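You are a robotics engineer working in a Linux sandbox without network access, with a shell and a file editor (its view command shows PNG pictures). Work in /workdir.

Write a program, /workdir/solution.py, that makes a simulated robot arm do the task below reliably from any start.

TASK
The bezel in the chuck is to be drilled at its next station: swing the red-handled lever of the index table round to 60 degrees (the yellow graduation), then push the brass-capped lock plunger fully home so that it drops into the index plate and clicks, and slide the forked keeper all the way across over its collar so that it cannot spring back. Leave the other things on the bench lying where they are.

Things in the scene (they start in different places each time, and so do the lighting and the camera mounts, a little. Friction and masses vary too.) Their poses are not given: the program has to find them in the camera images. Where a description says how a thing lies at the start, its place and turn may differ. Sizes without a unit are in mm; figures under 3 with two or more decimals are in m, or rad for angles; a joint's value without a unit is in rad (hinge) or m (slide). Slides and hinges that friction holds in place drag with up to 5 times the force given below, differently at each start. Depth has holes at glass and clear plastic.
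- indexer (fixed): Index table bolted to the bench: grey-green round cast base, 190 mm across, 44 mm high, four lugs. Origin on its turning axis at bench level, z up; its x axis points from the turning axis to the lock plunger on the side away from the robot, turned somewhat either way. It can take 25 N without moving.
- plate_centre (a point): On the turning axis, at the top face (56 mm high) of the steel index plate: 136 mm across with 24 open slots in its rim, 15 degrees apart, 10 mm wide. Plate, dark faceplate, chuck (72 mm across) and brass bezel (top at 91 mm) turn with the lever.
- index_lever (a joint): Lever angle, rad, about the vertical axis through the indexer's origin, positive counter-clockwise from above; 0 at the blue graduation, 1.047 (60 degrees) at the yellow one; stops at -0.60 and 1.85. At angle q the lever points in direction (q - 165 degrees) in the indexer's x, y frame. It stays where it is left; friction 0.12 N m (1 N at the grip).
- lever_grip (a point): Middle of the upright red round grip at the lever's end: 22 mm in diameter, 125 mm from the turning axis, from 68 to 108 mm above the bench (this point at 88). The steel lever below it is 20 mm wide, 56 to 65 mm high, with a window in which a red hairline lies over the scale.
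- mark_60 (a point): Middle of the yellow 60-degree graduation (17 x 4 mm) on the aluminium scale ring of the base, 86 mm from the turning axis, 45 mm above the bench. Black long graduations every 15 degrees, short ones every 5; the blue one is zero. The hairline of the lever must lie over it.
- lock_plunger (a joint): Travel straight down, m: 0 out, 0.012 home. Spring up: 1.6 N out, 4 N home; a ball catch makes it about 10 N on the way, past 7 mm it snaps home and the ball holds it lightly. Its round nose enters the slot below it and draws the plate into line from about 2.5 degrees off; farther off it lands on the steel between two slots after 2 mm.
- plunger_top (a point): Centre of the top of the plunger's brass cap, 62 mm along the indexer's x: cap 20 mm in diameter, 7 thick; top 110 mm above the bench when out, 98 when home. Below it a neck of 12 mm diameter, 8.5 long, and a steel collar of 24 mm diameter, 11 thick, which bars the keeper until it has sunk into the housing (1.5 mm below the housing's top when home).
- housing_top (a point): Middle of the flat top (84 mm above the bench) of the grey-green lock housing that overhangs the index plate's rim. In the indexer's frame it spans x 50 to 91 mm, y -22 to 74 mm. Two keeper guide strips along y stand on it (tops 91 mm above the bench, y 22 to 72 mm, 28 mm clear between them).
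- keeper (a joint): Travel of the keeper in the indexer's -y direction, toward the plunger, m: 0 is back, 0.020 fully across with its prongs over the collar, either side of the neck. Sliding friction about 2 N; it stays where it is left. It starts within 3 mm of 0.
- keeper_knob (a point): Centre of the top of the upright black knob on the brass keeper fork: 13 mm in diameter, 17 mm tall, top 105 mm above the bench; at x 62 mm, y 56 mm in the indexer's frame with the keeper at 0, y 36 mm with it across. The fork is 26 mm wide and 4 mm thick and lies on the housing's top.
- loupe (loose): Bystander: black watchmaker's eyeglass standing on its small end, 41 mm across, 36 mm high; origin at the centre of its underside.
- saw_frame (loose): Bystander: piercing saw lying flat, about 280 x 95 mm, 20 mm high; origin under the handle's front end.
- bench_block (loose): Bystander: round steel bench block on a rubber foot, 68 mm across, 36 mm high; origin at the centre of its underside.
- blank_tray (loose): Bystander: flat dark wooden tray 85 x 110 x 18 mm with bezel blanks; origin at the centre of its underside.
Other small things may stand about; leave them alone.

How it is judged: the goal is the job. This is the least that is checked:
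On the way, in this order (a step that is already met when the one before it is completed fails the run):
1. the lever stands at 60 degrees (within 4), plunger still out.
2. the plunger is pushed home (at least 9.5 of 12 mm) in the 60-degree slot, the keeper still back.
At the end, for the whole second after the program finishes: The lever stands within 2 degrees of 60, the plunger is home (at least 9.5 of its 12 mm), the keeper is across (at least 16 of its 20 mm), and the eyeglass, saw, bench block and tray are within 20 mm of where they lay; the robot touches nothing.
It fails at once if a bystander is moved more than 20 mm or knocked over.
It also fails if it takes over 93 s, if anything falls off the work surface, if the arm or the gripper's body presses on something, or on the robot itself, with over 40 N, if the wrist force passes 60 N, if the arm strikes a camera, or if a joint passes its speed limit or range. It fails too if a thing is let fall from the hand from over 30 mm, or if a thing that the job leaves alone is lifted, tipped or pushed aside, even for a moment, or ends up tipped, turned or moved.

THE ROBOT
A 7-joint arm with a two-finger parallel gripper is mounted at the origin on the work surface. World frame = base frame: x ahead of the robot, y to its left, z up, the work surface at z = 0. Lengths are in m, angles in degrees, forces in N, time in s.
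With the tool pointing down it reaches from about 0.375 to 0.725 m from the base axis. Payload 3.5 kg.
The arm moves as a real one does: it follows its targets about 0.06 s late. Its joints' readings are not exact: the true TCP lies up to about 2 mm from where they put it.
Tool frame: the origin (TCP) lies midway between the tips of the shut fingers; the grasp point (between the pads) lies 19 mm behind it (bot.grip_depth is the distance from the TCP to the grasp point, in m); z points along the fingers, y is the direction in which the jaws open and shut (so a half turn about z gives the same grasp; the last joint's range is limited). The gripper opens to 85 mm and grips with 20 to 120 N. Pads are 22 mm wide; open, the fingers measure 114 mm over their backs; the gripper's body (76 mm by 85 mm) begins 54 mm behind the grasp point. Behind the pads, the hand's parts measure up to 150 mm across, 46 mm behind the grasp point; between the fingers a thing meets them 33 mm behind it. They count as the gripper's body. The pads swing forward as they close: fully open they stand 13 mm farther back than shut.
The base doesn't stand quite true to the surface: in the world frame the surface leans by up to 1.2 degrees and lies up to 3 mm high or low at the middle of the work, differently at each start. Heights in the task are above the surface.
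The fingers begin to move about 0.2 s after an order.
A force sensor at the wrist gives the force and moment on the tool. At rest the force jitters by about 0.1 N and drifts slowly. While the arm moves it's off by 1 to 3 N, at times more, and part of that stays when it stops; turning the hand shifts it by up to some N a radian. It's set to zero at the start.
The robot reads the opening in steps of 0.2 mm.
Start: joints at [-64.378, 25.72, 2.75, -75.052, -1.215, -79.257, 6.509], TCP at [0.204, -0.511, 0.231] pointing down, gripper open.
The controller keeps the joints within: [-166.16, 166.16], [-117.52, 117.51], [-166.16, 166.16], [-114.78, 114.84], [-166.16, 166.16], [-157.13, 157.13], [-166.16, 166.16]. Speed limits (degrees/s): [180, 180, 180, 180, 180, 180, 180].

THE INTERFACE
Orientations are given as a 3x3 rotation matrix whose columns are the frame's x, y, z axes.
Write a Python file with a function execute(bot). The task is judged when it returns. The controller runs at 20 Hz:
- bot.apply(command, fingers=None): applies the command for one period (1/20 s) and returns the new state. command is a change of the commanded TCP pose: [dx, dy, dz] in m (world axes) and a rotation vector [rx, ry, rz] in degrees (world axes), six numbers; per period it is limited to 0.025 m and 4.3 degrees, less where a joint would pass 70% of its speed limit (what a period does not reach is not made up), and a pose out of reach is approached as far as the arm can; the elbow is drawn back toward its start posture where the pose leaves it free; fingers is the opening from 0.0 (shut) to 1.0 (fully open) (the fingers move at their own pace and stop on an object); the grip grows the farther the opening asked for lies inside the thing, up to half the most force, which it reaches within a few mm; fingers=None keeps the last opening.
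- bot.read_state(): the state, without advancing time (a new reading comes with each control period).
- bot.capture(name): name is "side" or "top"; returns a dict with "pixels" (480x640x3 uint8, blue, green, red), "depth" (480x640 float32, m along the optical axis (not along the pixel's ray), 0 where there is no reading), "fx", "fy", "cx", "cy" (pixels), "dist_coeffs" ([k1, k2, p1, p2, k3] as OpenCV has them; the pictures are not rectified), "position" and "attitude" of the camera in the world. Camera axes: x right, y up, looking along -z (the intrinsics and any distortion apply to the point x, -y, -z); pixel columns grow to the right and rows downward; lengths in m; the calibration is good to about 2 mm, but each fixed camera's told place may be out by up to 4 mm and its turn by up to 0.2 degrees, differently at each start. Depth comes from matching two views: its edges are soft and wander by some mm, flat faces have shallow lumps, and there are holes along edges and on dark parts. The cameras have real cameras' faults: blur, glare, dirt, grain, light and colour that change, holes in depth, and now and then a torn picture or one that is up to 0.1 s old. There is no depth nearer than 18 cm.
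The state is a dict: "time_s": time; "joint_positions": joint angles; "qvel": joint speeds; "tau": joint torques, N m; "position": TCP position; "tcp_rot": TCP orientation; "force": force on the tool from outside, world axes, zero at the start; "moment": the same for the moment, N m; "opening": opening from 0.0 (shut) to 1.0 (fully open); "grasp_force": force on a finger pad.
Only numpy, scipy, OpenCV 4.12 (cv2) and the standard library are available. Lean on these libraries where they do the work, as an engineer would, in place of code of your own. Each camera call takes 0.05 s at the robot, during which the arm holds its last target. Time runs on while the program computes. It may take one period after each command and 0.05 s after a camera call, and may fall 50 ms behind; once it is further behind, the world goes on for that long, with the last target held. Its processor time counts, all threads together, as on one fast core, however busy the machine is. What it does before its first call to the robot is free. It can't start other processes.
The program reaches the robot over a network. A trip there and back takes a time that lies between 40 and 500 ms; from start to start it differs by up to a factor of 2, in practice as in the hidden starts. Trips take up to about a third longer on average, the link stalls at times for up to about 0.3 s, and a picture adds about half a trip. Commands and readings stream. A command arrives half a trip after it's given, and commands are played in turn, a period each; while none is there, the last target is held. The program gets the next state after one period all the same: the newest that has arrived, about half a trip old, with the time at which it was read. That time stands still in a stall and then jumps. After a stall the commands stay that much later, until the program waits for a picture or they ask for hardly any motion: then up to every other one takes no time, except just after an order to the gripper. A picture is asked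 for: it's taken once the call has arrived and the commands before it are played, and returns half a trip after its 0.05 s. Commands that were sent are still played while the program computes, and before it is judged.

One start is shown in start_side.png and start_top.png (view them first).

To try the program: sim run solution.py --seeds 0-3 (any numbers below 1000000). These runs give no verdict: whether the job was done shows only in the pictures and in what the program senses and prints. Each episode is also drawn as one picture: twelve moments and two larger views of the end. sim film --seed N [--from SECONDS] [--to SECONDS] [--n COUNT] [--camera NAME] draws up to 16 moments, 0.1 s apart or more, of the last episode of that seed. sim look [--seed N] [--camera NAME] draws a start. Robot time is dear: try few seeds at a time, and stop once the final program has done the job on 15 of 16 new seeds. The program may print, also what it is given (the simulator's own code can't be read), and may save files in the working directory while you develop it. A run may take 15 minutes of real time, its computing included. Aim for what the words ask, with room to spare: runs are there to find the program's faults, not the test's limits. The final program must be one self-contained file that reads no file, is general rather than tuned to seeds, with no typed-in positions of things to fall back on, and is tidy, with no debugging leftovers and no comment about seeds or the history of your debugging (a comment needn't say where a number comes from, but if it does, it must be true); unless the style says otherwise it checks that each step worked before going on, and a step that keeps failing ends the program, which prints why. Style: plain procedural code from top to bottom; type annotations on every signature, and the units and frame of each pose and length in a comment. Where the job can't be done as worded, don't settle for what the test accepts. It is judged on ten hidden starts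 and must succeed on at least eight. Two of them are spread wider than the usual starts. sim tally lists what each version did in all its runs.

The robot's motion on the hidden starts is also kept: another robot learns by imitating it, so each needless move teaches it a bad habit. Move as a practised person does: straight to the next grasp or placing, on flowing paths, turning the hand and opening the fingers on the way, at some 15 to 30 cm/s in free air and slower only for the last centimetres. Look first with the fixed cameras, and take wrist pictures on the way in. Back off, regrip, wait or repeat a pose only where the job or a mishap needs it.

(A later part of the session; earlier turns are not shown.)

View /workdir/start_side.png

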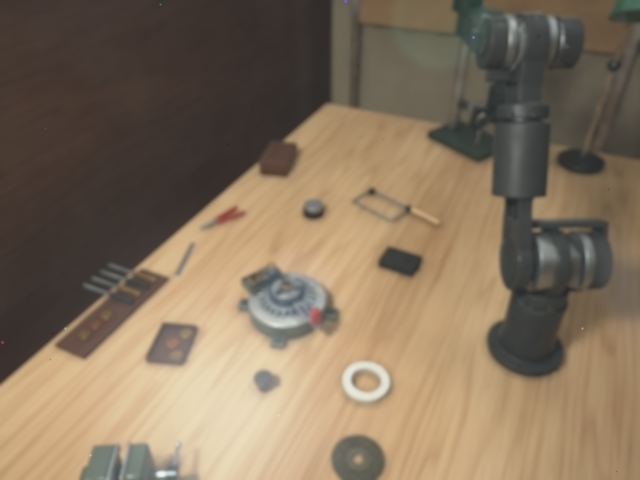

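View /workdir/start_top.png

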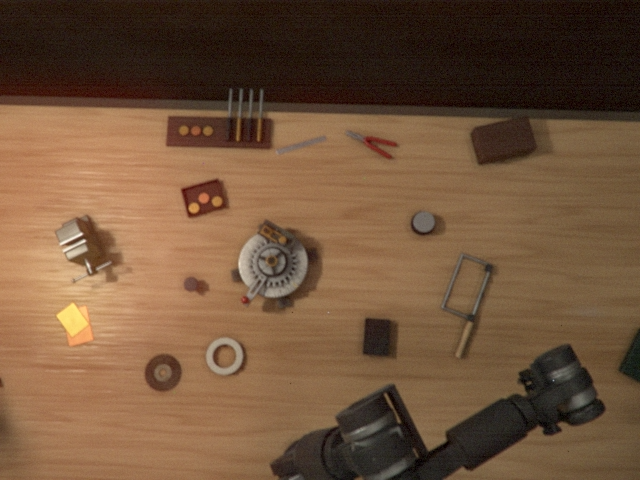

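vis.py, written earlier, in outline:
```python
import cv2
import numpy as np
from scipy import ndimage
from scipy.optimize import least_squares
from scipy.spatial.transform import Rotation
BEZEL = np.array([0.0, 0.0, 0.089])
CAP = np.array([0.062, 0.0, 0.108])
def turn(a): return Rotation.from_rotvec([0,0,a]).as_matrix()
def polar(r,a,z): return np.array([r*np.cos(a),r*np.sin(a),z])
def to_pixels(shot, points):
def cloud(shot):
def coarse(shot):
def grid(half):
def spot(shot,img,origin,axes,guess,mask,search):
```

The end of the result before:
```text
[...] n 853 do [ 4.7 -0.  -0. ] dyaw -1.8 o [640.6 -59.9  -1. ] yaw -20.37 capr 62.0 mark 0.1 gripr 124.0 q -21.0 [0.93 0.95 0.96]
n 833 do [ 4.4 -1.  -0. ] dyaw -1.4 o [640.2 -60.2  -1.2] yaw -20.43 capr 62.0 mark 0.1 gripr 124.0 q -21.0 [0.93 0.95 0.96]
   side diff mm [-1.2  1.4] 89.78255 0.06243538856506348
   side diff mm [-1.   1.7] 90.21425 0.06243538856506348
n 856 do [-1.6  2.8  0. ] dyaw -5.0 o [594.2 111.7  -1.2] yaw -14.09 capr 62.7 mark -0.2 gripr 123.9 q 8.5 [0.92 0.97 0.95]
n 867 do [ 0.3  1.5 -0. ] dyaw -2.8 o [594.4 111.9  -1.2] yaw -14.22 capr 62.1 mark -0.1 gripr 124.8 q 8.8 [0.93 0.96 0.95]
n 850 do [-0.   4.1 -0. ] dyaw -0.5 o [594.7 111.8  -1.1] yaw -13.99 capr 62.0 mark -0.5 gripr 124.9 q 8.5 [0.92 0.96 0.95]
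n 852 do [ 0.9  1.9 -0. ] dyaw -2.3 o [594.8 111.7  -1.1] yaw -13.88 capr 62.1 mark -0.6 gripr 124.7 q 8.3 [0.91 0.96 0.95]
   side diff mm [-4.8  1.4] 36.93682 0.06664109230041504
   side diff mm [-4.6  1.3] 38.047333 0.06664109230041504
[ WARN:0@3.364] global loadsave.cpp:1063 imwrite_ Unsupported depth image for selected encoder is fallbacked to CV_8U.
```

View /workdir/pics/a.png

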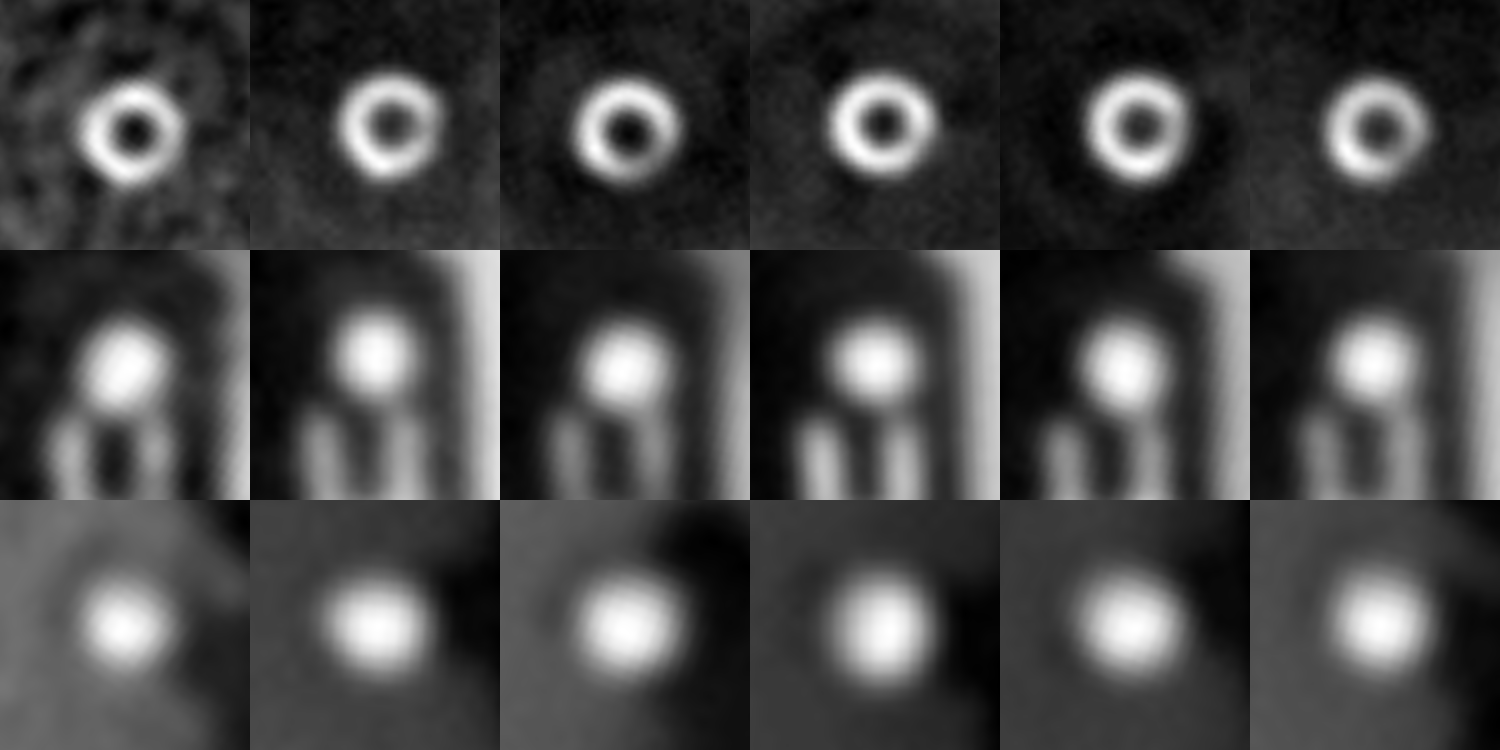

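```bash
cd /workdir; sed '/^if __name__/,$d' vis.py > exp1.py; cat >> exp1.py <<'E'
import pickle
from scipy.interpolate import BSpline
def execute(bot):
    log=[]
    try: run(bot,log)
    finally: pickle.dump(log,open('data/log.pkl','wb'))
def run(bot,log):
    s=bot.read_state()
    shot=bot.capture('top')
    o,R,gr,_=locate(shot)
    A={'p':s['position'].copy(),'R':s['tcp_rot'].copy(),'tag':'','f':1.0}
    def step(p,Rr,f=None):
        if f is not None: A['f']=f
        s=bot.apply(np.r_[p-A['p'],Rotation.from_matrix(Rr@A['R'].T).as_rotvec(degrees=True)],A['f'])
        A['p'],A['R']=p.copy(),Rr
        log.append(dict(s,cmd=p.copy(),cR=Rr,tag=A['tag'],cf=A['f'],o=o,R=R))
        return s
    def hold(n,f=None):
        for _ in range(n): s=step(A['p'],A['R'],f)
        return s
    def glide(pts,R1,v,f=None):
        c=np.array([A['p']]+pts);k=min(2,len(c)-1)
        cur=BSpline(np.r_[[0]*k,np.linspace(0,1,len(c)-k+1),[1]*k],c,k)(np.linspace(0,1,400))
        d=np.r_[0,np.cumsum(np.linalg.norm(np.diff(cur,axis=0),axis=1))]
        vv=np.minimum(v,np.sqrt(np.minimum(2*.5*d,2*.25*(d[-1]-d))))
        t=np.r_[0,np.cumsum(2*np.diff(d)/(vv[1:]+vv[:-1]))]
        R0=A['R'];rv=Rotation.from_matrix(R1@R0.T).as_rotvec()
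        for tt in np.linspace(0,t[-1],int(t[-1]*20)+2)[1:]:
            u=tt/t[-1];u=u*u*(3-2*u)
            step(np.array([np.interp(tt,t,cur[:,i]) for i in range(3)]),Rotation.from_rotvec(rv*u).as_matrix()@R0,f)
    W=lambda p:o+R@np.array(p)
    def hand(a): return R@turn(a)@np.array([[0,1,0],[1,0,0],[0,0,-1.]])
    a0=np.arctan2(gr[1],gr[0])%(2*np.pi)-2*np.pi
    A['tag']='go'
    glide([W(polar(.125,a0,.2)),W(polar(.125,a0,.13)),W(polar(.125,a0,.082))],hand(a0+np.pi),.28,45/85)
    A['tag']='rest';s=hold(20);f0=s['force']
    A['tag']='close'
    for w in np.arange(45,19.5,-.4):
        s=hold(1,w/85)
        if np.linalg.norm(s['force']-f0)>14: break
    hold(15)
    A['tag']='probe'
    p0=A['p'].copy();rad=R@polar(1,a0,0)
    sg=np.sign((s['force']-f0)@rad)
    for x in np.r_[np.linspace(0,4,40),np.linspace(4,-1,50),np.linspace(-1,0,10)]:
        s=step(p0+sg*x*1e-3*rad,A['R'])
        if np.linalg.norm(s['force']-f0)>22: break
    hold(10)
    A['tag']='swing';off=A['p']-p0
    for u in np.linspace(0,1,90):
        a=a0+(GOAL-a0)*u*u*(3-2*u)
        ra=R@polar(1,a,0)
        off=off+ra*((s['force']-f0)@ra)*1.5e-5
        s=step(W(polar(.125,a,.082))+off,hand(a+np.pi))
    hold(15)
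    A['tag']='open';hold(12,45/85)
    A['tag']='go2'
    glide([W(polar(.125,GOAL,.135))],A['R'],.2)
    glide([W([.062,0,.145]),W([.062,0,.12])],hand(np.pi/2),.2,0)
    A['tag']='rest2';f0=hold(15)['force']
    A['tag']='press'
    for i in range(130):
        s=step(A['p']-R[:,2]*.00025,A['R'])
        if s['force'][2]-f0[2]>16: break
    hold(10)
    A['tag']='go3'
    glide([W([.062,0,.125]),W([.062,.085,.135]),W([.062,.085,.097])],A['R'],.15)
    A['tag']='rest3';f0=hold(15)['force']
    A['tag']='slide'
    for i in range(160):
        s=step(A['p']-R[:,1]*.0003,A['R'])
        if np.linalg.norm(s['force']-f0)>14: break
    hold(10)
    A['tag']='out'
    glide([A['p']+R[:,1]*.01,A['p']+R[:,1]*.01+[0,0,.08]],A['R'],.2)
    hold(10)
    log[-1]['shots']=[shot,bot.capture('top'),bot.capture('side')]
E
cat > pl.py <<'E'
import pickle,sys,numpy as np
np.set_printoptions(suppress=True,linewidth=200,formatter={'float':'{:7.2f}'.format})
L=pickle.load(open(sys.argv[1],'rb'))
for i,s in enumerate(L):
    if i%int(sys.argv[2]): continue
    o,R=s['o'],s['R']
    print(i,s['tag'],'%.2f'%s['time_s'],(s['cmd']-o)@R*1e3,(s['position']-o)@R*1e3,'F',s['force']@s['tcp_rot'],'Mz %.3f'%(s['moment']@s['tcp_rot'])[2],'w %.1f %.1f g %.1f'%(s['cf']*85,s['opening']*85,s['grasp_force']))
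E
sim run exp1.py --seeds 0; python3 pl.py data/log.pkl 4; ls pics
```

```text
seed 0: ran (41.46 s, 0.07 s of it while the program computed)
  peaks (forces smoothed over 0.04 s; joint_speed as a share of its limit): {'wrist_N': 32.31, 'joint_speed': 0.3}
  printed:
    n 875 do [1.7 2.7 0. ] dyaw -6.5 o [ 6.255e+02  8.000e-01 -2.000e-01] yaw -20.94 capr 61.9 mark -0.7 gripr 125.3 q 19.4 [0.9  0.97 0.93]
seed 0 drawn, picture: /workdir/pics/film_7_0.png
1 run
0 go 0.51 [-209.46 -621.27  236.30] [-209.77 -623.11  236.47] F [   0.03    0.03    0.09] Mz 0.004 w 45.0 85.1 g 0.0
4 go 0.72 [-206.88 -607.90  235.41] [-209.78 -623.11  236.47] F [   0.03    0.03   -0.04] Mz 0.001 w 45.0 85.1 g 0.0
8 go 0.89 [-200.37 -574.18  233.12] [-209.74 -623.08  237.11] F [   0.42    0.07    0.10] Mz -0.001 w 45.0 85.1 g 0.0
12 go 1.12 [-190.47 -522.87  229.50] [-210.62 -613.93  236.38] F [  -0.56    1.62    0.10] Mz -0.001 w 45.0 72.8 g 0.0
16 go 1.30 [-179.96 -468.41  225.42] [-203.76 -583.52  234.29] F [  -0.62    2.21    0.37] Mz -0.003 w 45.0 46.4 g 0.0
20 go 1.49 [-169.45 -413.98  221.07] [-194.35 -536.29  231.19] F [  -1.23    0.60   -0.15] Mz -0.008 w 45.0 45.0 g 0.0
24 go 1.69 [-158.96 -359.57  216.37] [-182.51 -479.70  227.30] F [  -1.51    2.09    0.60] Mz -0.013 w 45.0 45.0 g 0.0
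28 go 1.93 [-148.46 -305.20  211.22] [-170.78 -416.23  222.32] F [  -2.35    1.49   -0.01] Mz -0.023 w 45.0 45.0 g 0.0
32 go 2.09 [-137.98 -250.89  205.45] [-165.46 -379.28  218.91] F [  -4.89    4.27   -0.12] Mz -0.021 w 45.0 45.0 g 0.0
36 go 2.31 [-127.52 -196.69  198.77] [-153.10 -315.90  213.39] F [  -5.32    0.20   -1.30] Mz -0.052 w 45.0 45.0 g 0.0
40 go 2.52 [-117.11 -142.70  190.48] [-142.42 -259.85  208.62] F [  -8.35    1.88    0.20] Mz -0.070 w 45.0 45.0 g 0.0
44 go 2.71 [-107.55  -93.17  179.22] [-134.19 -208.22  201.70] F [  -8.28   -0.12    1.30] Mz -0.079 w 45.0 45.0 g 0.0
48 go 2.88 [-103.18  -70.55  151.34] [-125.77 -163.70  195.18] F [  -9.48    0.60   -0.03] Mz -0.079 w 45.0 45.0 g 0.0
52 go 3.08 [-103.18  -70.55  119.29] [-115.24 -111.29  184.75] F [  -8.07   -1.33   -0.96] Mz -0.093 w 45.0 45.0 g 0.0
56 go 3.32 [-103.18  -70.55   97.10] [-105.40  -69.29  160.15] F [ -10.88   -1.12   -0.36] Mz -0.102 w 45.0 45.0 g 0.0
60 go 3.48 [-103.18  -70.55   84.78] [-105.30  -72.19  131.36] F [  -9.13   -3.70    0.55] Mz -0.102 w 45.0 45.0 g 0.0
64 rest 3.70 [-103.18  -70.55   82.00] [-105.68  -73.92  104.33] F [ -10.12   -4.61   -0.11] Mz -0.108 w 45.0 45.0 g 0.0
68 rest 3.92 [-103.18  -70.55   82.00] [-105.98  -72.07   88.93] F [  -9.28   -5.24    0.36] Mz -0.100 w 45.0 45.0 g 0.0
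72 rest 4.12 [-103.18  -70.55   82.00] [-106.37  -72.96   83.25] F [  -9.75   -4.90   -0.01] Mz -0.103 w 45.0 45.0 g 0.0
76 rest 4.28 [-103.18  -70.55   82.00] [-106.68  -73.43   82.43] F [  -9.40   -4.97    0.09] Mz -0.100 w 45.0 45.0 g 0.0
80 rest 4.51 [-103.18  -70.55   82.00] [-105.92  -73.26   82.35] F [  -9.47   -5.09    0.17] Mz -0.102 w 45.0 45.0 g 0.0
84 close 4.72 [-103.18  -70.55   82.00] [-105.68  -73.15   82.35] F [  -9.38   -5.05    0.10] Mz -0.104 w 45.0 45.0 g 0.0
88 close 4.92 [-103.18  -70.55   82.00] [-105.74  -72.27   82.33] F [  -9.46   -5.05   -0.05] Mz -0.102 w 43.4 45.0 g 0.0
92 close 5.12 [-103.18  -70.55   82.00] [-105.50  -72.00   82.33] F [  -9.43   -5.42    0.10] Mz -0.107 w 41.8 45.0 g 0.0
96 close 5.32 [-103.18  -70.55   82.00] [-105.39  -72.60   82.35] F [  -9.50   -5.29    0.06] Mz -0.104 w 40.2 44.8 g 0.0
100 close 5.52 [-103.18  -70.55   82.00] [-105.34  -72.80   82.37] F [  -9.51   -5.37   -0.09] Mz -0.103 w 38.6 43.1 g 0.0
104 close 5.72 [-103.18  -70.55   82.00] [-105.29  -72.86   82.37] F [  -9.50   -5.24   -0.04] Mz -0.103 w 37.0 41.5 g 0.0
108 close 5.90 [-103.18  -70.55   82.00] [-105.43  -72.96   82.37] F [  -9.47   -5.23   -0.03] Mz -0.106 w 35.4 40.1 g 0.0
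112 close 6.08 [-103.18  -70.55   82.00] [-105.50  -73.01   82.37] F [  -9.37   -5.16    0.13] Mz -0.106 w 33.8 38.7 g 0.0
116 close 6.32 [-103.18  -70.55   82.00] [-105.53  -73.03   82.37] F [  -9.48   -5.15    0.11] Mz -0.104 w 32.2 36.9 g 0.0
120 close 6.53 [-103.18  -70.55   82.00] [-105.54  -73.04   82.37] F [  -9.40   -5.24    0.19] Mz -0.105 w 30.6 35.0 g 0.0
124 close 6.72 [-103.18  -70.55   82.00] [-105.55  -73.05   82.37] F [  -9.49   -5.09    0.02] Mz -0.099 w 29.0 33.6 g 0.0
128 close 6.91 [-103.18  -70.55   82.00] [-105.55  -73.04   82.37] F [  -9.32   -5.26    0.13] Mz -0.103 w 27.4 32.2 g 0.0
132 close 7.12 [-103.18  -70.55   82.00] [-105.55  -73.04   82.37] F [  -9.52   -5.26    0.10] Mz -0.102 w 25.8 30.4 g 0.0
136 close 7.29 [-103.18  -70.55   82.00] [-105.55  -73.05   82.37] F [  -9.23   -5.23    0.16] Mz -0.103 w 24.2 29.0 g 0.0
140 close 7.51 [-103.18  -70.55   82.00] [-105.55  -73.04   82.37] F [  -9.28   -5.22    0.15] Mz -0.098 w 22.6 27.4 g 0.0
144 close 7.72 [-103.18  -70.55   82.00] [-105.55  -73.04   82.37] F [  -9.43   -5.27    0.06] Mz -0.109 w 21.0 25.5 g 0.0
148 close 7.90 [-103.18  -70.55   82.00] [-105.55  -73.05   82.37] F [  -9.32   -5.21    0.15] Mz -0.104 w 19.8 24.1 g 0.0
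152 close 8.12 [-103.18  -70.55   82.00] [-105.93  -73.29   82.35] F [  -9.36   -6.91   -1.21] Mz -0.078 w 19.8 22.3 g 0.6
156 close 8.32 [-103.18  -70.55   82.00] [-106.11  -73.43   82.41] F [  -7.99   -9.43   -5.49] Mz -0.060 w 19.8 21.3 g 21.9
160 close 8.53 [-103.18  -70.55   82.00] [-106.11  -73.43   82.49] F [  -7.78  -10.30   -5.98] Mz -0.052 w 19.8 20.6 g 43.5
164 probe 8.70 [-103.27  -70.61   82.00] [-106.11  -73.43   82.50] F [  -7.87  -10.03   -5.75] Mz -0.049 w 19.8 20.6 g 43.5
168 probe 8.93 [-103.61  -70.84   82.00] [-106.11  -73.43   82.50] F [  -7.90  -10.14   -5.91] Mz -0.051 w 19.8 20.6 g 43.5
172 probe 9.11 [-103.95  -71.08   82.00] [-106.12  -73.43   82.51] F [  -8.04   -9.72   -5.48] Mz -0.044 w 19.8 20.6 g 43.5
176 probe 9.32 [-104.29  -71.31   82.00] [-106.14  -73.44   82.52] F [  -9.01   -6.41   -3.20] Mz -0.039 w 19.8 20.6 g 43.3
180 probe 9.50 [-104.62  -71.54   82.00] [-106.14  -73.44   82.52] F [  -9.10   -5.91   -2.89] Mz -0.027 w 19.8 20.6 g 43.3
184 probe 9.72 [-104.96  -71.77   82.00] [-106.14  -73.44   82.53] F [  -9.35   -4.41   -1.61] Mz -0.025 w 19.8 20.6 g 43.2
188 probe 9.93 [-105.30  -72.00   82.00] [-106.13  -73.44   82.55] F [  -9.20   -3.90   -0.31] Mz -0.020 w 19.8 20.6 g 43.2
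192 probe 10.08 [-105.64  -72.23   82.00] [-106.11  -73.44   82.57] F [  -8.84   -3.78    1.17] Mz -0.023 w 19.8 20.6 g 43.1
196 probe 10.29 [-105.98  -72.46   82.00] [-106.10  -73.45   82.55] F [  -8.26   -3.44   -0.67] Mz -0.023 w 19.8 20.6 g 43.4
200 probe 10.52 [-106.32  -72.70   82.00] [-106.18  -73.48   82.60] F [ -10.85    5.00    7.07] Mz -0.026 w 19.8 20.6 g 42.9
204 probe 10.69 [-106.40  -72.75   82.00] [-106.18  -73.48   82.62] F [ -11.27    6.42    8.76] Mz -0.019 w 19.8 20.6 g 42.9
208 probe 10.93 [-106.07  -72.52   82.00] [-106.19  -73.48   82.62] F [ -11.74    8.25   10.12] Mz -0.021 w 19.8 20.6 g 42.9
212 probe 11.12 [-105.73  -72.29   82.00] [-106.20  -73.48   82.62] F [ -12.09    9.48    9.95] Mz -0.024 w 19.8 20.6 g 43.0
216 probe 11.31 [-105.39  -72.06   82.00] [-106.22  -73.50   82.56] F [ -11.98   10.09    5.60] Mz -0.014 w 19.8 20.6 g 43.4
220 probe 11.53 [-105.05  -71.83   82.00] [-106.17  -73.49   82.53] F [ -10.28    5.28    1.09] Mz -0.018 w 19.8 20.6 g 43.9
224 probe 11.71 [-104.72  -71.60   82.00] [-106.17  -73.49   82.53] F [  -9.90    3.94   -0.05] Mz -0.020 w 19.8 20.6 g 43.9
228 probe 11.93 [-104.38  -71.37   82.00] [-106.17  -73.48   82.52] F [  -9.55    2.24   -1.41] Mz -0.023 w 19.8 20.6 g 44.0
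232 probe 12.12 [-104.04  -71.14   82.00] [-106.16  -73.48   82.51] F [  -9.21    0.89   -2.65] Mz -0.015 w 19.8 20.6 g 44.1
236 probe 12.27 [-103.71  -70.91   82.00] [-106.16  -73.49   82.51] F [  -8.95   -0.38   -3.51] Mz -0.021 w 19.8 20.6 g 44.2
240 probe 12.53 [-103.37  -70.68   82.00] [-106.19  -73.49   82.51] F [  -8.52   -0.80   -4.32] Mz -0.029 w 19.8 20.6 g 44.2
244 probe 12.72 [-103.03  -70.45   82.00] [-106.19  -73.50   82.49] F [  -7.99   -2.37   -6.04] Mz -0.034 w 19.8 20.6 g 44.4
248 probe 12.88 [-102.70  -70.22   82.00] [-106.18  -73.50   82.49] F [  -7.60   -3.58   -7.25] Mz -0.037 w 19.8 20.6 g 44.5
252 probe 13.09 [-102.36  -69.99   82.00] [-106.18  -73.50   82.48] F [  -7.40   -4.80   -8.17] Mz -0.034 w 19.8 20.6 g 44.6
256 probe 13.32 [-102.63  -70.18   82.00] [-106.20  -73.50   82.48] F [  -7.74   -5.20   -8.11] Mz -0.034 w 19.8 20.6 g 44.6
260 probe 13.48 [-103.00  -70.43   82.00] [-106.21  -73.50   82.49] F [  -7.59   -5.50   -8.16] Mz -0.036 w 19.8 20.6 g 44.6
264 probe 13.69 [-103.18  -70.55   82.00] [-106.21  -73.50   82.50] F [  -7.67   -4.91   -7.38] Mz -0.035 w 19.8 20.6 g 44.5
268 probe 13.93 [-103.18  -70.55   82.00] [-106.20  -73.50   82.51] F [  -7.82   -4.89   -6.24] Mz -0.032 w 19.8 20.6 g 44.4
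272 probe 14.12 [-103.18  -70.55   82.00] [-106.19  -73.50   82.52] F [  -7.73   -4.92   -5.05] Mz -0.035 w 19.8 20.6 g 44.3
276 swing 14.32 [-103.01  -70.79   82.00] [-106.19  -73.49   82.53] F [  -7.99   -5.01   -4.19] Mz -0.025 w 19.8 20.6 g 44.2
280 swing 14.49 [-102.28  -71.83   82.00] [-106.19  -73.49   82.52] F [  -8.14   -5.05   -5.10] Mz -0.029 w 19.8 20.6 g 44.3
284 swing 14.72 [-101.03  -73.59   82.00] [-106.19  -73.49   82.51] F [  -8.01   -5.61   -6.04] Mz 0.026 w 19.8 20.6 g 44.4
288 swing 14.92 [ -99.26  -75.99   82.00] [-105.92  -73.92   82.51] F [  -7.84   -4.71   -5.31] Mz 0.136 w 19.8 20.6 g 44.3
292 swing 15.12 [ -96.93  -78.86   82.00] [-104.73  -75.64   82.47] F [  -7.02   -4.29   -9.63] Mz 0.085 w 19.8 20.6 g 44.8
296 swing 15.32 [ -94.10  -82.10   82.00] [-103.10  -77.89   82.48] F [  -7.17   -4.60   -9.01] Mz 0.088 w 19.8 20.6 g 44.7
300 swing 15.53 [ -90.80  -85.62   82.00] [-100.87  -80.84   82.49] F [  -7.03   -4.89   -9.08] Mz 0.097 w 19.8 20.6 g 44.7
304 swing 15.71 [ -87.05  -89.29   82.00] [ -98.48  -83.81   82.51] F [  -6.97   -4.21   -9.76] Mz 0.099 w 19.8 20.6 g 44.7
308 swing 15.88 [ -82.90  -93.01   82.00] [ -95.82  -86.90   82.52] F [  -6.76   -4.79   -9.47] Mz 0.100 w 19.8 20.6 g 44.7
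312 swing 16.12 [ -78.42  -96.70   82.00] [ -91.54  -91.47   82.53] F [  -6.62   -5.76  -10.04] Mz 0.085 w 19.8 20.6 g 44.8
316 swing 16.30 [ -73.69 -100.29   82.00] [ -88.06  -94.87   82.55] F [  -6.76   -6.68  -10.60] Mz 0.078 w 19.8 20.6 g 44.9
320 swing 16.51 [ -68.80 -103.71   82.00] [ -83.56  -98.90   82.56] F [  -5.88   -6.80  -11.36] Mz 0.075 w 19.8 20.6 g 44.9
324 swing 16.72 [ -63.78 -106.83   82.00] [ -78.73 -102.81   82.59] F [  -5.19   -7.41  -11.40] Mz 0.060 w 19.8 20.6 g 45.0
328 swing 16.90 [ -58.76 -109.65   82.00] [ -74.28 -106.07   82.61] F [  -5.99   -7.30  -11.82] Mz 0.051 w 19.8 20.6 g 45.0
332 swing 17.11 [ -53.85 -112.13   82.00] [ -69.10 -109.52   82.63] F [  -5.14   -8.03  -12.81] Mz 0.047 w 19.8 20.6 g 45.0
336 swing 17.32 [ -49.15 -114.24   82.00] [ -63.87 -112.62   82.66] F [  -4.97   -8.64  -12.08] Mz 0.034 w 19.8 20.6 g 45.0
340 swing 17.52 [ -44.80 -116.01   82.00] [ -58.73 -115.37   82.68] F [  -4.45   -8.46  -11.52] Mz 0.025 w 19.8 20.6 g 45.1
344 swing 17.69 [ -40.88 -117.41   82.00] [ -54.77 -117.27   82.70] F [  -4.11   -9.12  -12.21] Mz 0.022 w 19.8 20.6 g 45.1
348 swing 17.93 [ -37.53 -118.50   82.00] [ -49.57 -119.52   82.73] F [  -4.08   -8.67  -12.55] Mz 0.018 w 19.8 20.6 g 45.1
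352 swing 18.10 [ -34.86 -119.28   82.00] [ -46.05 -120.88   82.74] F [  -4.06   -9.43  -12.57] Mz 0.009 w 19.8 20.6 g 45.1
356 swing 18.32 [ -32.98 -119.80   82.00] [ -42.13 -122.27   82.77] F [  -4.19   -9.23  -12.87] Mz 0.000 w 19.8 20.6 g 45.1
360 swing 18.52 [ -31.98 -120.05   82.00] [ -39.44 -123.12   82.79] F [  -3.75   -9.60  -12.66] Mz -0.008 w 19.8 20.6 g 45.1
364 swing 18.73 [ -31.85 -120.07   82.00] [ -37.32 -123.76   82.79] F [  -3.53   -9.72  -12.73] Mz -0.006 w 19.8 20.6 g 45.1
368 swing 18.93 [ -31.85 -120.07   82.00] [ -35.99 -124.13   82.80] F [  -3.55   -9.55  -13.14] Mz -0.041 w 19.8 20.6 g 45.2
372 swing 19.11 [ -31.85 -120.07   82.00] [ -35.66 -124.23   82.80] F [  -3.67   -9.67  -12.92] Mz -0.038 w 19.8 20.6 g 45.2
376 swing 19.30 [ -31.85 -120.07   82.00] [ -35.64 -124.24   82.80] F [  -3.43   -9.30  -12.89] Mz -0.050 w 19.8 20.6 g 45.2
380 open 19.51 [ -31.85 -120.07   82.00] [ -35.64 -124.24   82.80] F [  -3.55   -9.27  -12.87] Mz -0.052 w 45.0 20.6 g 45.2
384 open 19.72 [ -31.85 -120.07   82.00] [ -35.64 -124.24   82.80] F [  -3.43   -9.22  -13.02] Mz -0.052 w 45.0 20.6 g 45.2
388 open 19.90 [ -31.85 -120.07   82.00] [ -35.64 -124.24   82.81] F [  -3.37   -9.23  -12.84] Mz -0.050 w 45.0 20.6 g 45.2
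392 go2 20.08 [ -31.90 -120.14   87.59] [ -36.21 -123.46   81.42] F [  -6.69   -7.63    0.19] Mz -0.085 w 45.0 37.6 g 0.0
396 go2 20.32 [ -32.11 -120.42  109.85] [ -35.04 -122.90   81.90] F [  -6.84   -7.63    0.11] Mz -0.080 w 45.0 45.0 g 0.0
400 go2 20.50 [ -32.28 -120.64  127.24] [ -34.00 -122.50   83.17] F [  -6.89   -7.90    0.94] Mz -0.087 w 45.0 45.0 g 0.0
404 go2 20.73 [ -32.35 -120.74  134.69] [ -33.93 -122.49  105.64] F [  -6.51   -8.03    0.97] Mz -0.080 w 45.0 45.0 g 0.0
408 go2 20.92 [ -28.91 -116.33  135.36] [ -34.27 -122.41  124.99] F [  -6.58   -8.31    0.61] Mz -0.085 w 0.0 45.0 g 0.0
412 go2 21.07 [ -13.60  -96.75  136.71] [ -34.58 -122.46  132.94] F [  -7.02   -7.84   -0.14] Mz -0.087 w 0.0 45.0 g 0.0
416 go2 21.31 [  10.57  -65.82  137.84] [ -33.73 -122.48  137.31] F [  -6.50   -8.36   -0.04] Mz -0.080 w 0.0 45.0 g 0.0
420 go2 21.51 [  33.37  -36.64  136.92] [ -20.42 -108.73  138.22] F [  -5.80   -8.16    0.75] Mz -0.084 w 0.0 24.4 g 0.0
424 go2 21.73 [  50.07  -15.27  133.35] [   4.52  -75.56  139.47] F [  -6.29   -7.96   -0.67] Mz -0.082 w 0.0 0.0 g 0.0
428 go2 21.93 [  59.89   -2.70  126.70] [  28.92  -43.04  138.79] F [  -6.60   -6.84   -1.42] Mz -0.076 w 0.0 0.0 g 0.0
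432 go2 22.12 [  62.00   -0.01  120.31] [  45.87  -21.22  135.77] F [  -6.38   -8.16   -0.03] Mz -0.076 w 0.0 0.0 g 0.0
436 rest2 22.15 [  62.00   -0.00  120.00] [  48.23  -18.19  134.98] F [  -5.89   -7.81    0.51] Mz -0.080 w 0.0 0.0 g 0.0
440 rest2 22.52 [  62.00   -0.00  120.00] [  59.11   -3.10  123.17] F [  -5.45   -8.08    0.05] Mz -0.073 w 0.0 0.0 g 0.0
444 rest2 22.72 [  62.00   -0.00  120.00] [  60.13   -2.46  121.28] F [  -5.53   -8.30    0.02] Mz -0.077 w 0.0 0.0 g 0.0
448 rest2 22.92 [  62.00   -0.00  120.00] [  60.00   -1.78  120.93] F [  -5.38   -8.01   -0.13] Mz -0.078 w 0.0 0.0 g 0.0
452 press 23.12 [  62.00    0.00  119.00] [  59.83   -2.24  120.63] F [  -5.39   -8.26   -0.28] Mz -0.073 w 0.0 0.0 g 0.0
456 press 23.31 [  62.00    0.00  118.00] [  59.64   -2.42  120.40] F [  -5.33   -8.08   -0.04] Mz -0.071 w 0.0 0.0 g 0.0
460 press 23.52 [  62.00    0.00  117.00] [  59.60   -2.49  120.08] F [  -5.24   -7.92   -0.03] Mz -0.065 w 0.0 0.0 g 0.0
464 press 23.69 [  62.00    0.00  116.00] [  59.91   -2.39  119.50] F [  -5.18   -8.50   -0.12] Mz -0.069 w 0.0 0.0 g 0.0
468 press 23.91 [  62.00    0.00  115.00] [  59.81   -2.44  118.30] F [  -5.67   -8.32   -0.02] Mz -0.074 w 0.0 0.0 g 0.0
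472 press 24.06 [  62.00    0.00  114.00] [  59.71   -2.46  117.46] F [  -5.41   -8.18    0.28] Mz -0.072 w 0.0 0.0 g 0.0
476 press 24.32 [  62.00    0.00  113.00] [  59.66   -2.49  116.11] F [  -5.51   -8.22   -0.07] Mz -0.077 w 0.0 0.0 g 0.0
480 press 24.52 [  62.00    0.00  112.00] [  59.63   -2.50  115.32] F [  -5.32   -8.32   -0.68] Mz -0.070 w 0.0 0.0 g 0.2
484 press 24.71 [  62.00    0.00  111.00] [  59.63   -2.50  114.47] F [  -5.16   -8.29   -0.71] Mz -0.073 w 0.0 0.0 g 0.3
488 press 24.92 [  62.00    0.00  110.00] [  59.63   -2.52  113.60] F [  -5.05   -7.97   -2.60] Mz -0.072 w 0.0 0.0 g 1.2
492 press 25.10 [  62.00    0.00  109.00] [  59.62   -2.54  113.26] F [  -4.86   -7.75   -6.63] Mz -0.063 w 0.0 0.0 g 3.3
496 press 25.30 [  62.00    0.00  108.00] [  59.61   -2.55  113.03] F [  -4.77   -7.33  -10.19] Mz -0.070 w 0.0 0.0 g 5.1
500 press 25.52 [  62.00    0.00  107.00] [  59.60   -2.56  112.49] F [  -5.01   -7.29  -11.04] Mz -0.062 w 0.0 0.0 g 5.5
504 press 25.73 [  62.00    0.00  106.00] [  59.61   -2.58  111.48] F [  -4.63   -7.18  -12.95] Mz -0.069 w 0.0 0.0 g 6.3
508 press 25.93 [  62.00    0.00  105.00] [  59.61   -2.59  110.79] F [  -4.42   -7.15  -13.58] Mz -0.074 w 0.0 0.0 g 6.6
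512 press 26.12 [  62.00    0.00  104.00] [  59.60   -2.58  108.84] F [  -5.39   -7.71   -7.62] Mz -0.077 w 0.0 0.0 g 3.6
516 press 26.32 [  62.00    0.00  103.00] [  59.61   -2.57  107.03] F [  -5.16   -8.06   -4.97] Mz -0.078 w 0.0 0.0 g 2.6
520 press 26.52 [  62.00    0.00  102.00] [  59.61   -2.54  105.18] F [  -5.31   -8.00   -1.79] Mz -0.070 w 0.0 0.0 g 0.9
524 press 26.73 [  62.00    0.00  101.00] [  59.62   -2.53  103.93] F [  -5.42   -8.43   -0.76] Mz -0.069 w 0.0 0.0 g 0.4
528 press 26.92 [  62.00    0.00  100.00] [  59.60   -2.51  103.28] F [  -5.26   -8.33   -2.19] Mz -0.076 w 0.0 0.0 g 1.2
532 press 26.92 [  62.00    0.00   99.00] [  59.60   -2.51  103.28] F [  -5.26   -8.33   -2.19] Mz -0.076 w 0.0 0.0 g 1.2
536 press 27.29 [  62.00    0.00   98.00] [  59.60   -2.55  103.15] F [  -4.86   -7.47  -10.59] Mz -0.072 w 0.0 0.0 g 5.3
540 press 27.52 [  62.00    0.00   97.00] [  59.65   -2.55  103.08] F [  -3.27   -7.32  -16.30] Mz -0.068 w 0.0 0.0 g 8.1
544 press 27.72 [  62.00    0.00   97.00] [  59.68   -2.54  103.01] F [  -1.15   -7.66  -21.36] Mz -0.072 w 0.0 0.0 g 10.7
548 press 27.91 [  62.00    0.00   97.00] [  59.72   -2.54  102.96] F [   0.80   -8.03  -26.70] Mz -0.075 w 0.0 0.0 g 13.3
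552 go3 28.12 [  62.00    0.08   99.39] [  59.75   -2.53  102.91] F [   2.75   -8.04  -31.33] Mz -0.076 w 0.0 0.0 g 15.7
556 go3 28.31 [  62.00    7.56  116.53] [  59.74   -2.54  102.92] F [   2.43   -8.19  -30.89] Mz -0.073 w 0.0 0.0 g 15.4
560 go3 28.42 [  62.00   33.80  128.65] [  59.74   -2.53  102.92] F [   2.31   -8.05  -30.82] Mz -0.077 w 0.0 0.0 g 15.3
564 go3 28.68 [  62.00   62.90  129.44] [  58.81   -1.01  108.72] F [  -5.72   -8.07   -0.97] Mz -0.076 w 0.0 0.0 g 0.0
568 go3 28.90 [  62.00   81.34  115.60] [  58.68    1.29  111.12] F [  -5.29   -8.54    1.89] Mz -0.075 w 0.0 0.0 g 0.0
572 go3 29.11 [  62.00   84.82  101.78] [  60.36   24.66  129.79] F [  -5.86   -7.58   -0.74] Mz -0.074 w 0.0 0.0 g 0.0
576 go3 29.29 [  62.00   85.00   97.00] [  59.65   54.06  132.48] F [  -5.02   -8.87   -0.77] Mz -0.075 w 0.0 0.0 g 0.0
580 rest3 29.47 [  62.00   85.00   97.00] [  59.21   75.26  123.06] F [  -4.93   -7.60   -0.37] Mz -0.075 w 0.0 0.0 g 0.0
584 rest3 29.73 [  62.00   85.00   97.00] [  59.97   83.33  103.64] F [  -5.15   -7.88    0.50] Mz -0.072 w 0.0 0.0 g 0.0
588 rest3 29.90 [  62.00   85.00   97.00] [  60.12   82.34   98.06] F [  -5.41   -7.89    0.40] Mz -0.071 w 0.0 0.0 g 0.0
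592 slide 30.11 [  62.00   84.70   97.00] [  59.91   82.40   97.72] F [  -5.35   -8.22   -0.15] Mz -0.064 w 0.0 0.0 g 0.0
596 slide 30.15 [  62.00   83.50   97.00] [  59.87   82.43   97.71] F [  -5.33   -8.17   -0.35] Mz -0.071 w 0.0 0.0 g 0.0
600 slide 30.52 [  62.00   82.30   97.00] [  59.63   82.49   97.37] F [  -5.45   -8.06   -0.18] Mz -0.075 w 0.0 0.0 g 0.0
604 slide 30.67 [  62.00   81.10   97.00] [  59.35   82.16   96.78] F [  -5.39   -8.12   -0.29] Mz -0.082 w 0.0 0.0 g 0.0
608 slide 30.92 [  62.00   79.90   97.00] [  58.81   81.07   95.42] F [  -5.51   -8.17   -0.25] Mz -0.074 w 0.0 0.0 g 0.0
612 slide 31.08 [  62.00   78.70   97.00] [  59.14   79.56   95.85] F [  -5.52   -8.19   -0.14] Mz -0.073 w 0.0 0.0 g 0.0
616 slide 31.28 [  62.00   77.50   97.00] [  59.51   78.12   96.91] F [  -5.44   -7.76    0.15] Mz -0.075 w 0.0 0.0 g 0.0
620 slide 31.50 [  62.00   76.30   97.00] [  59.61   76.76   97.26] F [  -5.37   -7.96   -0.05] Mz -0.076 w 0.0 0.0 g 0.0
624 slide 31.72 [  62.00   75.10   97.00] [  59.63   75.46   97.35] F [  -5.37   -7.88    0.06] Mz -0.073 w 0.0 0.0 g 0.0
628 slide 31.82 [  62.00   73.90   97.00] [  59.63   74.86   97.36] F [  -5.64   -7.89   -0.15] Mz -0.071 w 0.0 0.0 g 0.0
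632 slide 32.09 [  62.00   72.70   97.00] [  59.63   73.22   97.37] F [  -5.53   -7.92    0.11] Mz -0.074 w 0.0 0.0 g 0.0
636 slide 32.33 [  62.00   71.50   97.00] [  59.60   72.27   97.36] F [  -5.49   -8.16    0.11] Mz -0.073 w 0.0 0.0 g 0.0
640 slide 32.48 [  62.00   70.30   97.00] [  59.63   71.32   97.38] F [  -5.42   -7.86   -0.30] Mz -0.072 w 0.0 0.0 g 0.0
644 slide 32.71 [  62.00   69.10   97.00] [  59.63   69.92   97.37] F [  -5.52   -8.03   -0.03] Mz -0.075 w 0.0 0.0 g 0.0
648 slide 32.89 [  62.00   67.90   97.00] [  59.58   69.26   97.40] F [  -5.76   -7.05   -0.16] Mz -0.079 w 0.0 -0.0 g 0.6
652 slide 33.07 [  62.00   66.70   97.00] [  59.47   69.06   97.44] F [  -6.40   -4.54   -0.06] Mz -0.083 w 0.0 -0.0 g 1.8
656 slide 33.32 [  62.00   65.50   97.00] [  59.44   67.26   97.43] F [  -6.93   -3.50   -0.08] Mz -0.087 w 0.0 -0.0 g 2.3
660 slide 33.51 [  62.00   64.30   97.00] [  59.48   65.53   97.39] F [  -6.08   -3.35   -0.30] Mz -0.081 w 0.0 -0.0 g 2.3
664 slide 33.73 [  62.00   63.10   97.00] [  59.52   63.98   97.38] F [  -5.73   -3.41   -0.32] Mz -0.076 w 0.0 -0.0 g 2.3
668 slide 33.92 [  62.00   61.90   97.00] [  59.53   62.71   97.36] F [  -5.72   -3.44   -0.64] Mz -0.077 w 0.0 -0.0 g 2.3
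672 slide 34.10 [  62.00   60.70   97.00] [  59.54   61.64   97.36] F [  -5.49   -3.55   -0.48] Mz -0.066 w 0.0 -0.0 g 2.3
676 slide 34.32 [  62.00   59.50   97.00] [  59.54   60.32   97.35] F [  -5.32   -3.59   -0.16] Mz -0.068 w 0.0 -0.0 g 2.3
680 slide 34.50 [  62.00   58.30   97.00] [  59.55   59.22   97.35] F [  -5.20   -3.49   -0.68] Mz -0.070 w 0.0 -0.0 g 2.3
684 slide 34.72 [  62.00   57.10   97.00] [  59.57   57.90   97.35] F [  -5.02   -3.47   -0.85] Mz -0.061 w 0.0 -0.0 g 2.3
688 slide 34.90 [  62.00   55.90   97.00] [  59.56   56.81   97.35] F [  -4.60   -3.50   -0.60] Mz -0.065 w 0.0 -0.0 g 2.3
692 slide 35.10 [  62.00   54.70   97.00] [  59.56   55.61   97.35] F [  -4.95   -3.44   -0.57] Mz -0.056 w 0.0 -0.0 g 2.3
696 slide 35.32 [  62.00   53.50   97.00] [  59.56   54.31   97.35] F [  -4.43   -3.55   -0.51] Mz -0.055 w 0.0 -0.0 g 2.3
700 slide 35.51 [  62.00   52.30   97.00] [  59.56   53.15   97.35] F [  -4.35   -3.65   -0.55] Mz -0.058 w 0.0 -0.0 g 2.3
704 slide 35.72 [  62.00   51.10   97.00] [  59.56   51.90   97.35] F [  -4.08   -3.53   -0.38] Mz -0.052 w 0.0 -0.0 g 2.3
708 slide 35.91 [  62.00   49.90   97.00] [  59.50   51.56   97.39] F [  -4.57   -2.02   -0.37] Mz -0.062 w 0.0 -0.0 g 3.1
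712 slide 36.10 [  62.00   48.70   97.00] [  59.42   51.45   97.43] F [  -5.29   -0.23   -0.46] Mz -0.070 w 0.0 -0.0 g 4.0
716 slide 36.28 [  62.00   47.50   97.00] [  59.31   51.36   97.47] F [  -5.93    1.45   -0.24] Mz -0.070 w 0.0 -0.0 g 4.8
720 slide 36.51 [  62.00   46.30   97.00] [  59.23   51.24   97.53] F [  -6.90    3.50    0.03] Mz -0.086 w 0.0 -0.0 g 5.8
724 slide 36.73 [  62.00   45.10   97.00] [  59.14   51.13   97.58] F [  -7.62    5.46    0.35] Mz -0.090 w 0.0 -0.0 g 6.8
728 slide 36.91 [  62.00   44.50   97.00] [  59.07   51.04   97.62] F [  -8.53    7.23    0.57] Mz -0.108 w 0.0 -0.0 g 7.6
732 slide 37.12 [  62.00   44.50   97.00] [  59.00   50.94   97.68] F [  -9.25    9.06    0.85] Mz -0.113 w 0.0 -0.0 g 8.5
736 slide 37.33 [  62.00   44.50   97.00] [  58.93   50.85   97.73] F [ -10.25   10.74    1.02] Mz -0.126 w 0.0 -0.0 g 9.4
740 out 37.52 [  61.94   49.83  104.70] [  58.92   50.84   97.74] F [ -10.29   10.86    1.07] Mz -0.127 w 0.0 -0.0 g 9.5
744 out 37.73 [  61.74   53.77  132.45] [  58.91   50.85   97.74] F [ -10.37   10.84    1.12] Mz -0.133 w 0.0 -0.0 g 9.5
748 out 37.88 [  61.56   54.98  157.18] [  58.35   50.43  100.24] F [  -7.52    4.35    4.21] Mz -0.111 w 0.0 -0.0 g 6.0
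752 out 38.08 [  61.45   55.31  172.04] [  60.12   42.68  124.08] F [  -5.93   -8.89   -0.75] Mz -0.076 w 0.0 0.0 g 0.0
756 out 38.30 [  61.42   55.37  176.99] [  59.66   47.80  153.45] F [  -5.35   -7.51    0.11] Mz -0.073 w 0.0 0.0 g 0.0
760 out 38.52 [  61.42   55.37  176.99] [  59.54   50.66  171.28] F [  -5.51   -8.20   -0.36] Mz -0.072 w 0.0 0.0 g 0.0
764 out 38.73 [  61.42   55.37  176.99] [  59.17   52.23  177.10] F [  -5.45   -7.91    0.05] Mz -0.070 w 0.0 0.0 g 0.0
a.png
b.png
c.png
film_7_0.png
```

View /workdir/pics/film_7_0.png

```bash
cd /workdir; python3 - <<'E'
import pickle,cv2,numpy as np
from vis import *
L=pickle.load(open('data/log.pkl','rb'));sh=L[-1]['shots'];o=L[0]['o']
r=[]
for c in sh:
    u,v=to_pixels(c,(o+[0,0,.06])[None])[0].astype(int)
    r.append(cv2.resize(c['pixels'][v-75:v+75,u-75:u+75],None,fx=4,fy=4,interpolation=cv2.INTER_CUBIC))
cv2.imwrite('pics/a.png',np.hstack(r))
np.set_printoptions(suppress=True,precision=2,linewidth=200)
from scipy.spatial.transform import Rotation as Ro
for i in (0,85,140,160,205,255,380,450,550,640,740): 
    s=L[i];print(i,s['joint_positions'],Ro.from_matrix(s['tcp_rot']@s['cR'].T).as_rotvec(degrees=True),s['moment']@s['tcp_rot'])
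E
```

View /workdir/pics/a.png

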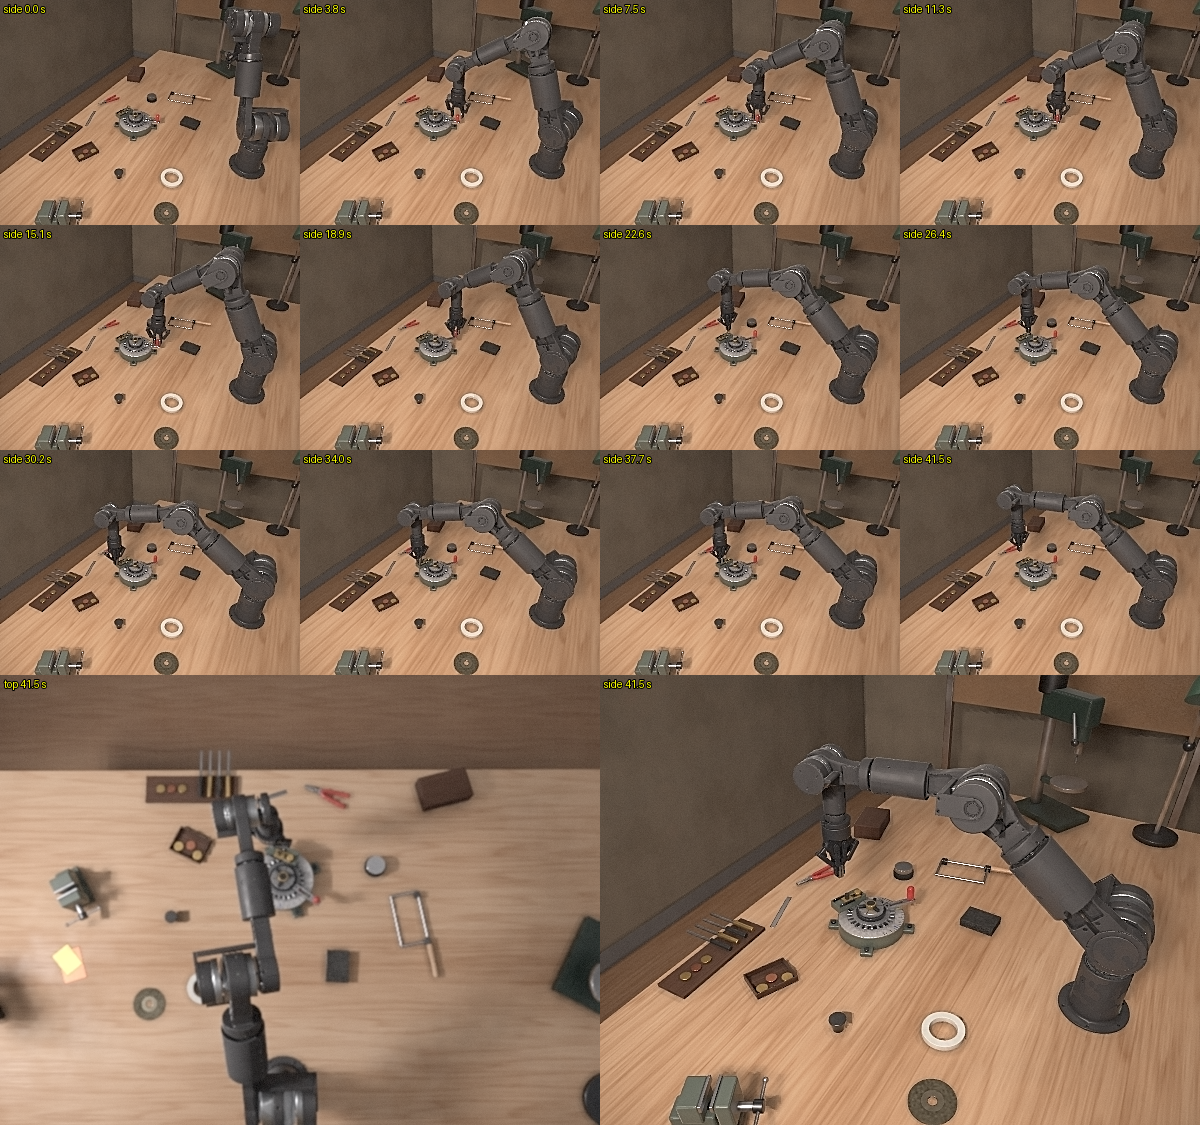

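```text
0 [-64.26  25.72   2.89 -75.05  -1.01 -79.29   6.56] [-0.01 -0.   -0.12] [-0.    0.01  0.  ]
85 [ -10.65   25.27   16.84 -100.94   -7.66  -54.87  -94.21] [ 0.12 -0.22 -0.15] [ 0.17 -0.33 -0.1 ]
140 [ -1.78  27.06   5.21 -97.98  -1.85 -54.96 -99.34] [ 0.12 -0.23 -0.16] [ 0.16 -0.33 -0.1 ]
160 [  -0.23   27.44    3.12  -97.47   -0.72  -55.11 -100.24] [ 0.12 -0.15 -0.23] [ 1.12 -0.06 -0.05]
205 [   1.71   27.7     0.48  -97.24    0.8   -54.62 -101.66] [ 0.15 -0.58 -0.09] [-1.52 -0.63 -0.02]
255 [   2.58   28.28   -0.69  -96.45    1.42  -55.34 -102.08] [ 0.11 -0.09 -0.17] [ 0.08 -0.03 -0.04]
380 [  -8.67   34.02    4.5   -86.38   -1.91  -60.03 -147.85] [ 0.15  0.09 -0.17] [ 0.82  0.26 -0.05]
450 [  -3.45   47.55   11.98  -55.12   -7.98  -78.07 -152.61] [ 0.27 -0.09 -0.09] [ 0.29 -0.2  -0.07]
550 [  -2.48   48.48    9.8   -56.28   -6.61  -75.7  -153.2 ] [ 0.18 -0.14 -0.17] [ 0.25  1.26 -0.08]
640 [   3.11   53.28   11.11  -47.77   -8.01  -79.54 -147.64] [ 0.27 -0.03 -0.15] [ 0.28 -0.2  -0.07]
740 [   1.45   51.36   10.29  -51.43   -6.66  -77.25 -150.19] [ 0.84 -0.46  0.46] [-3.17 -1.06 -0.13]
```

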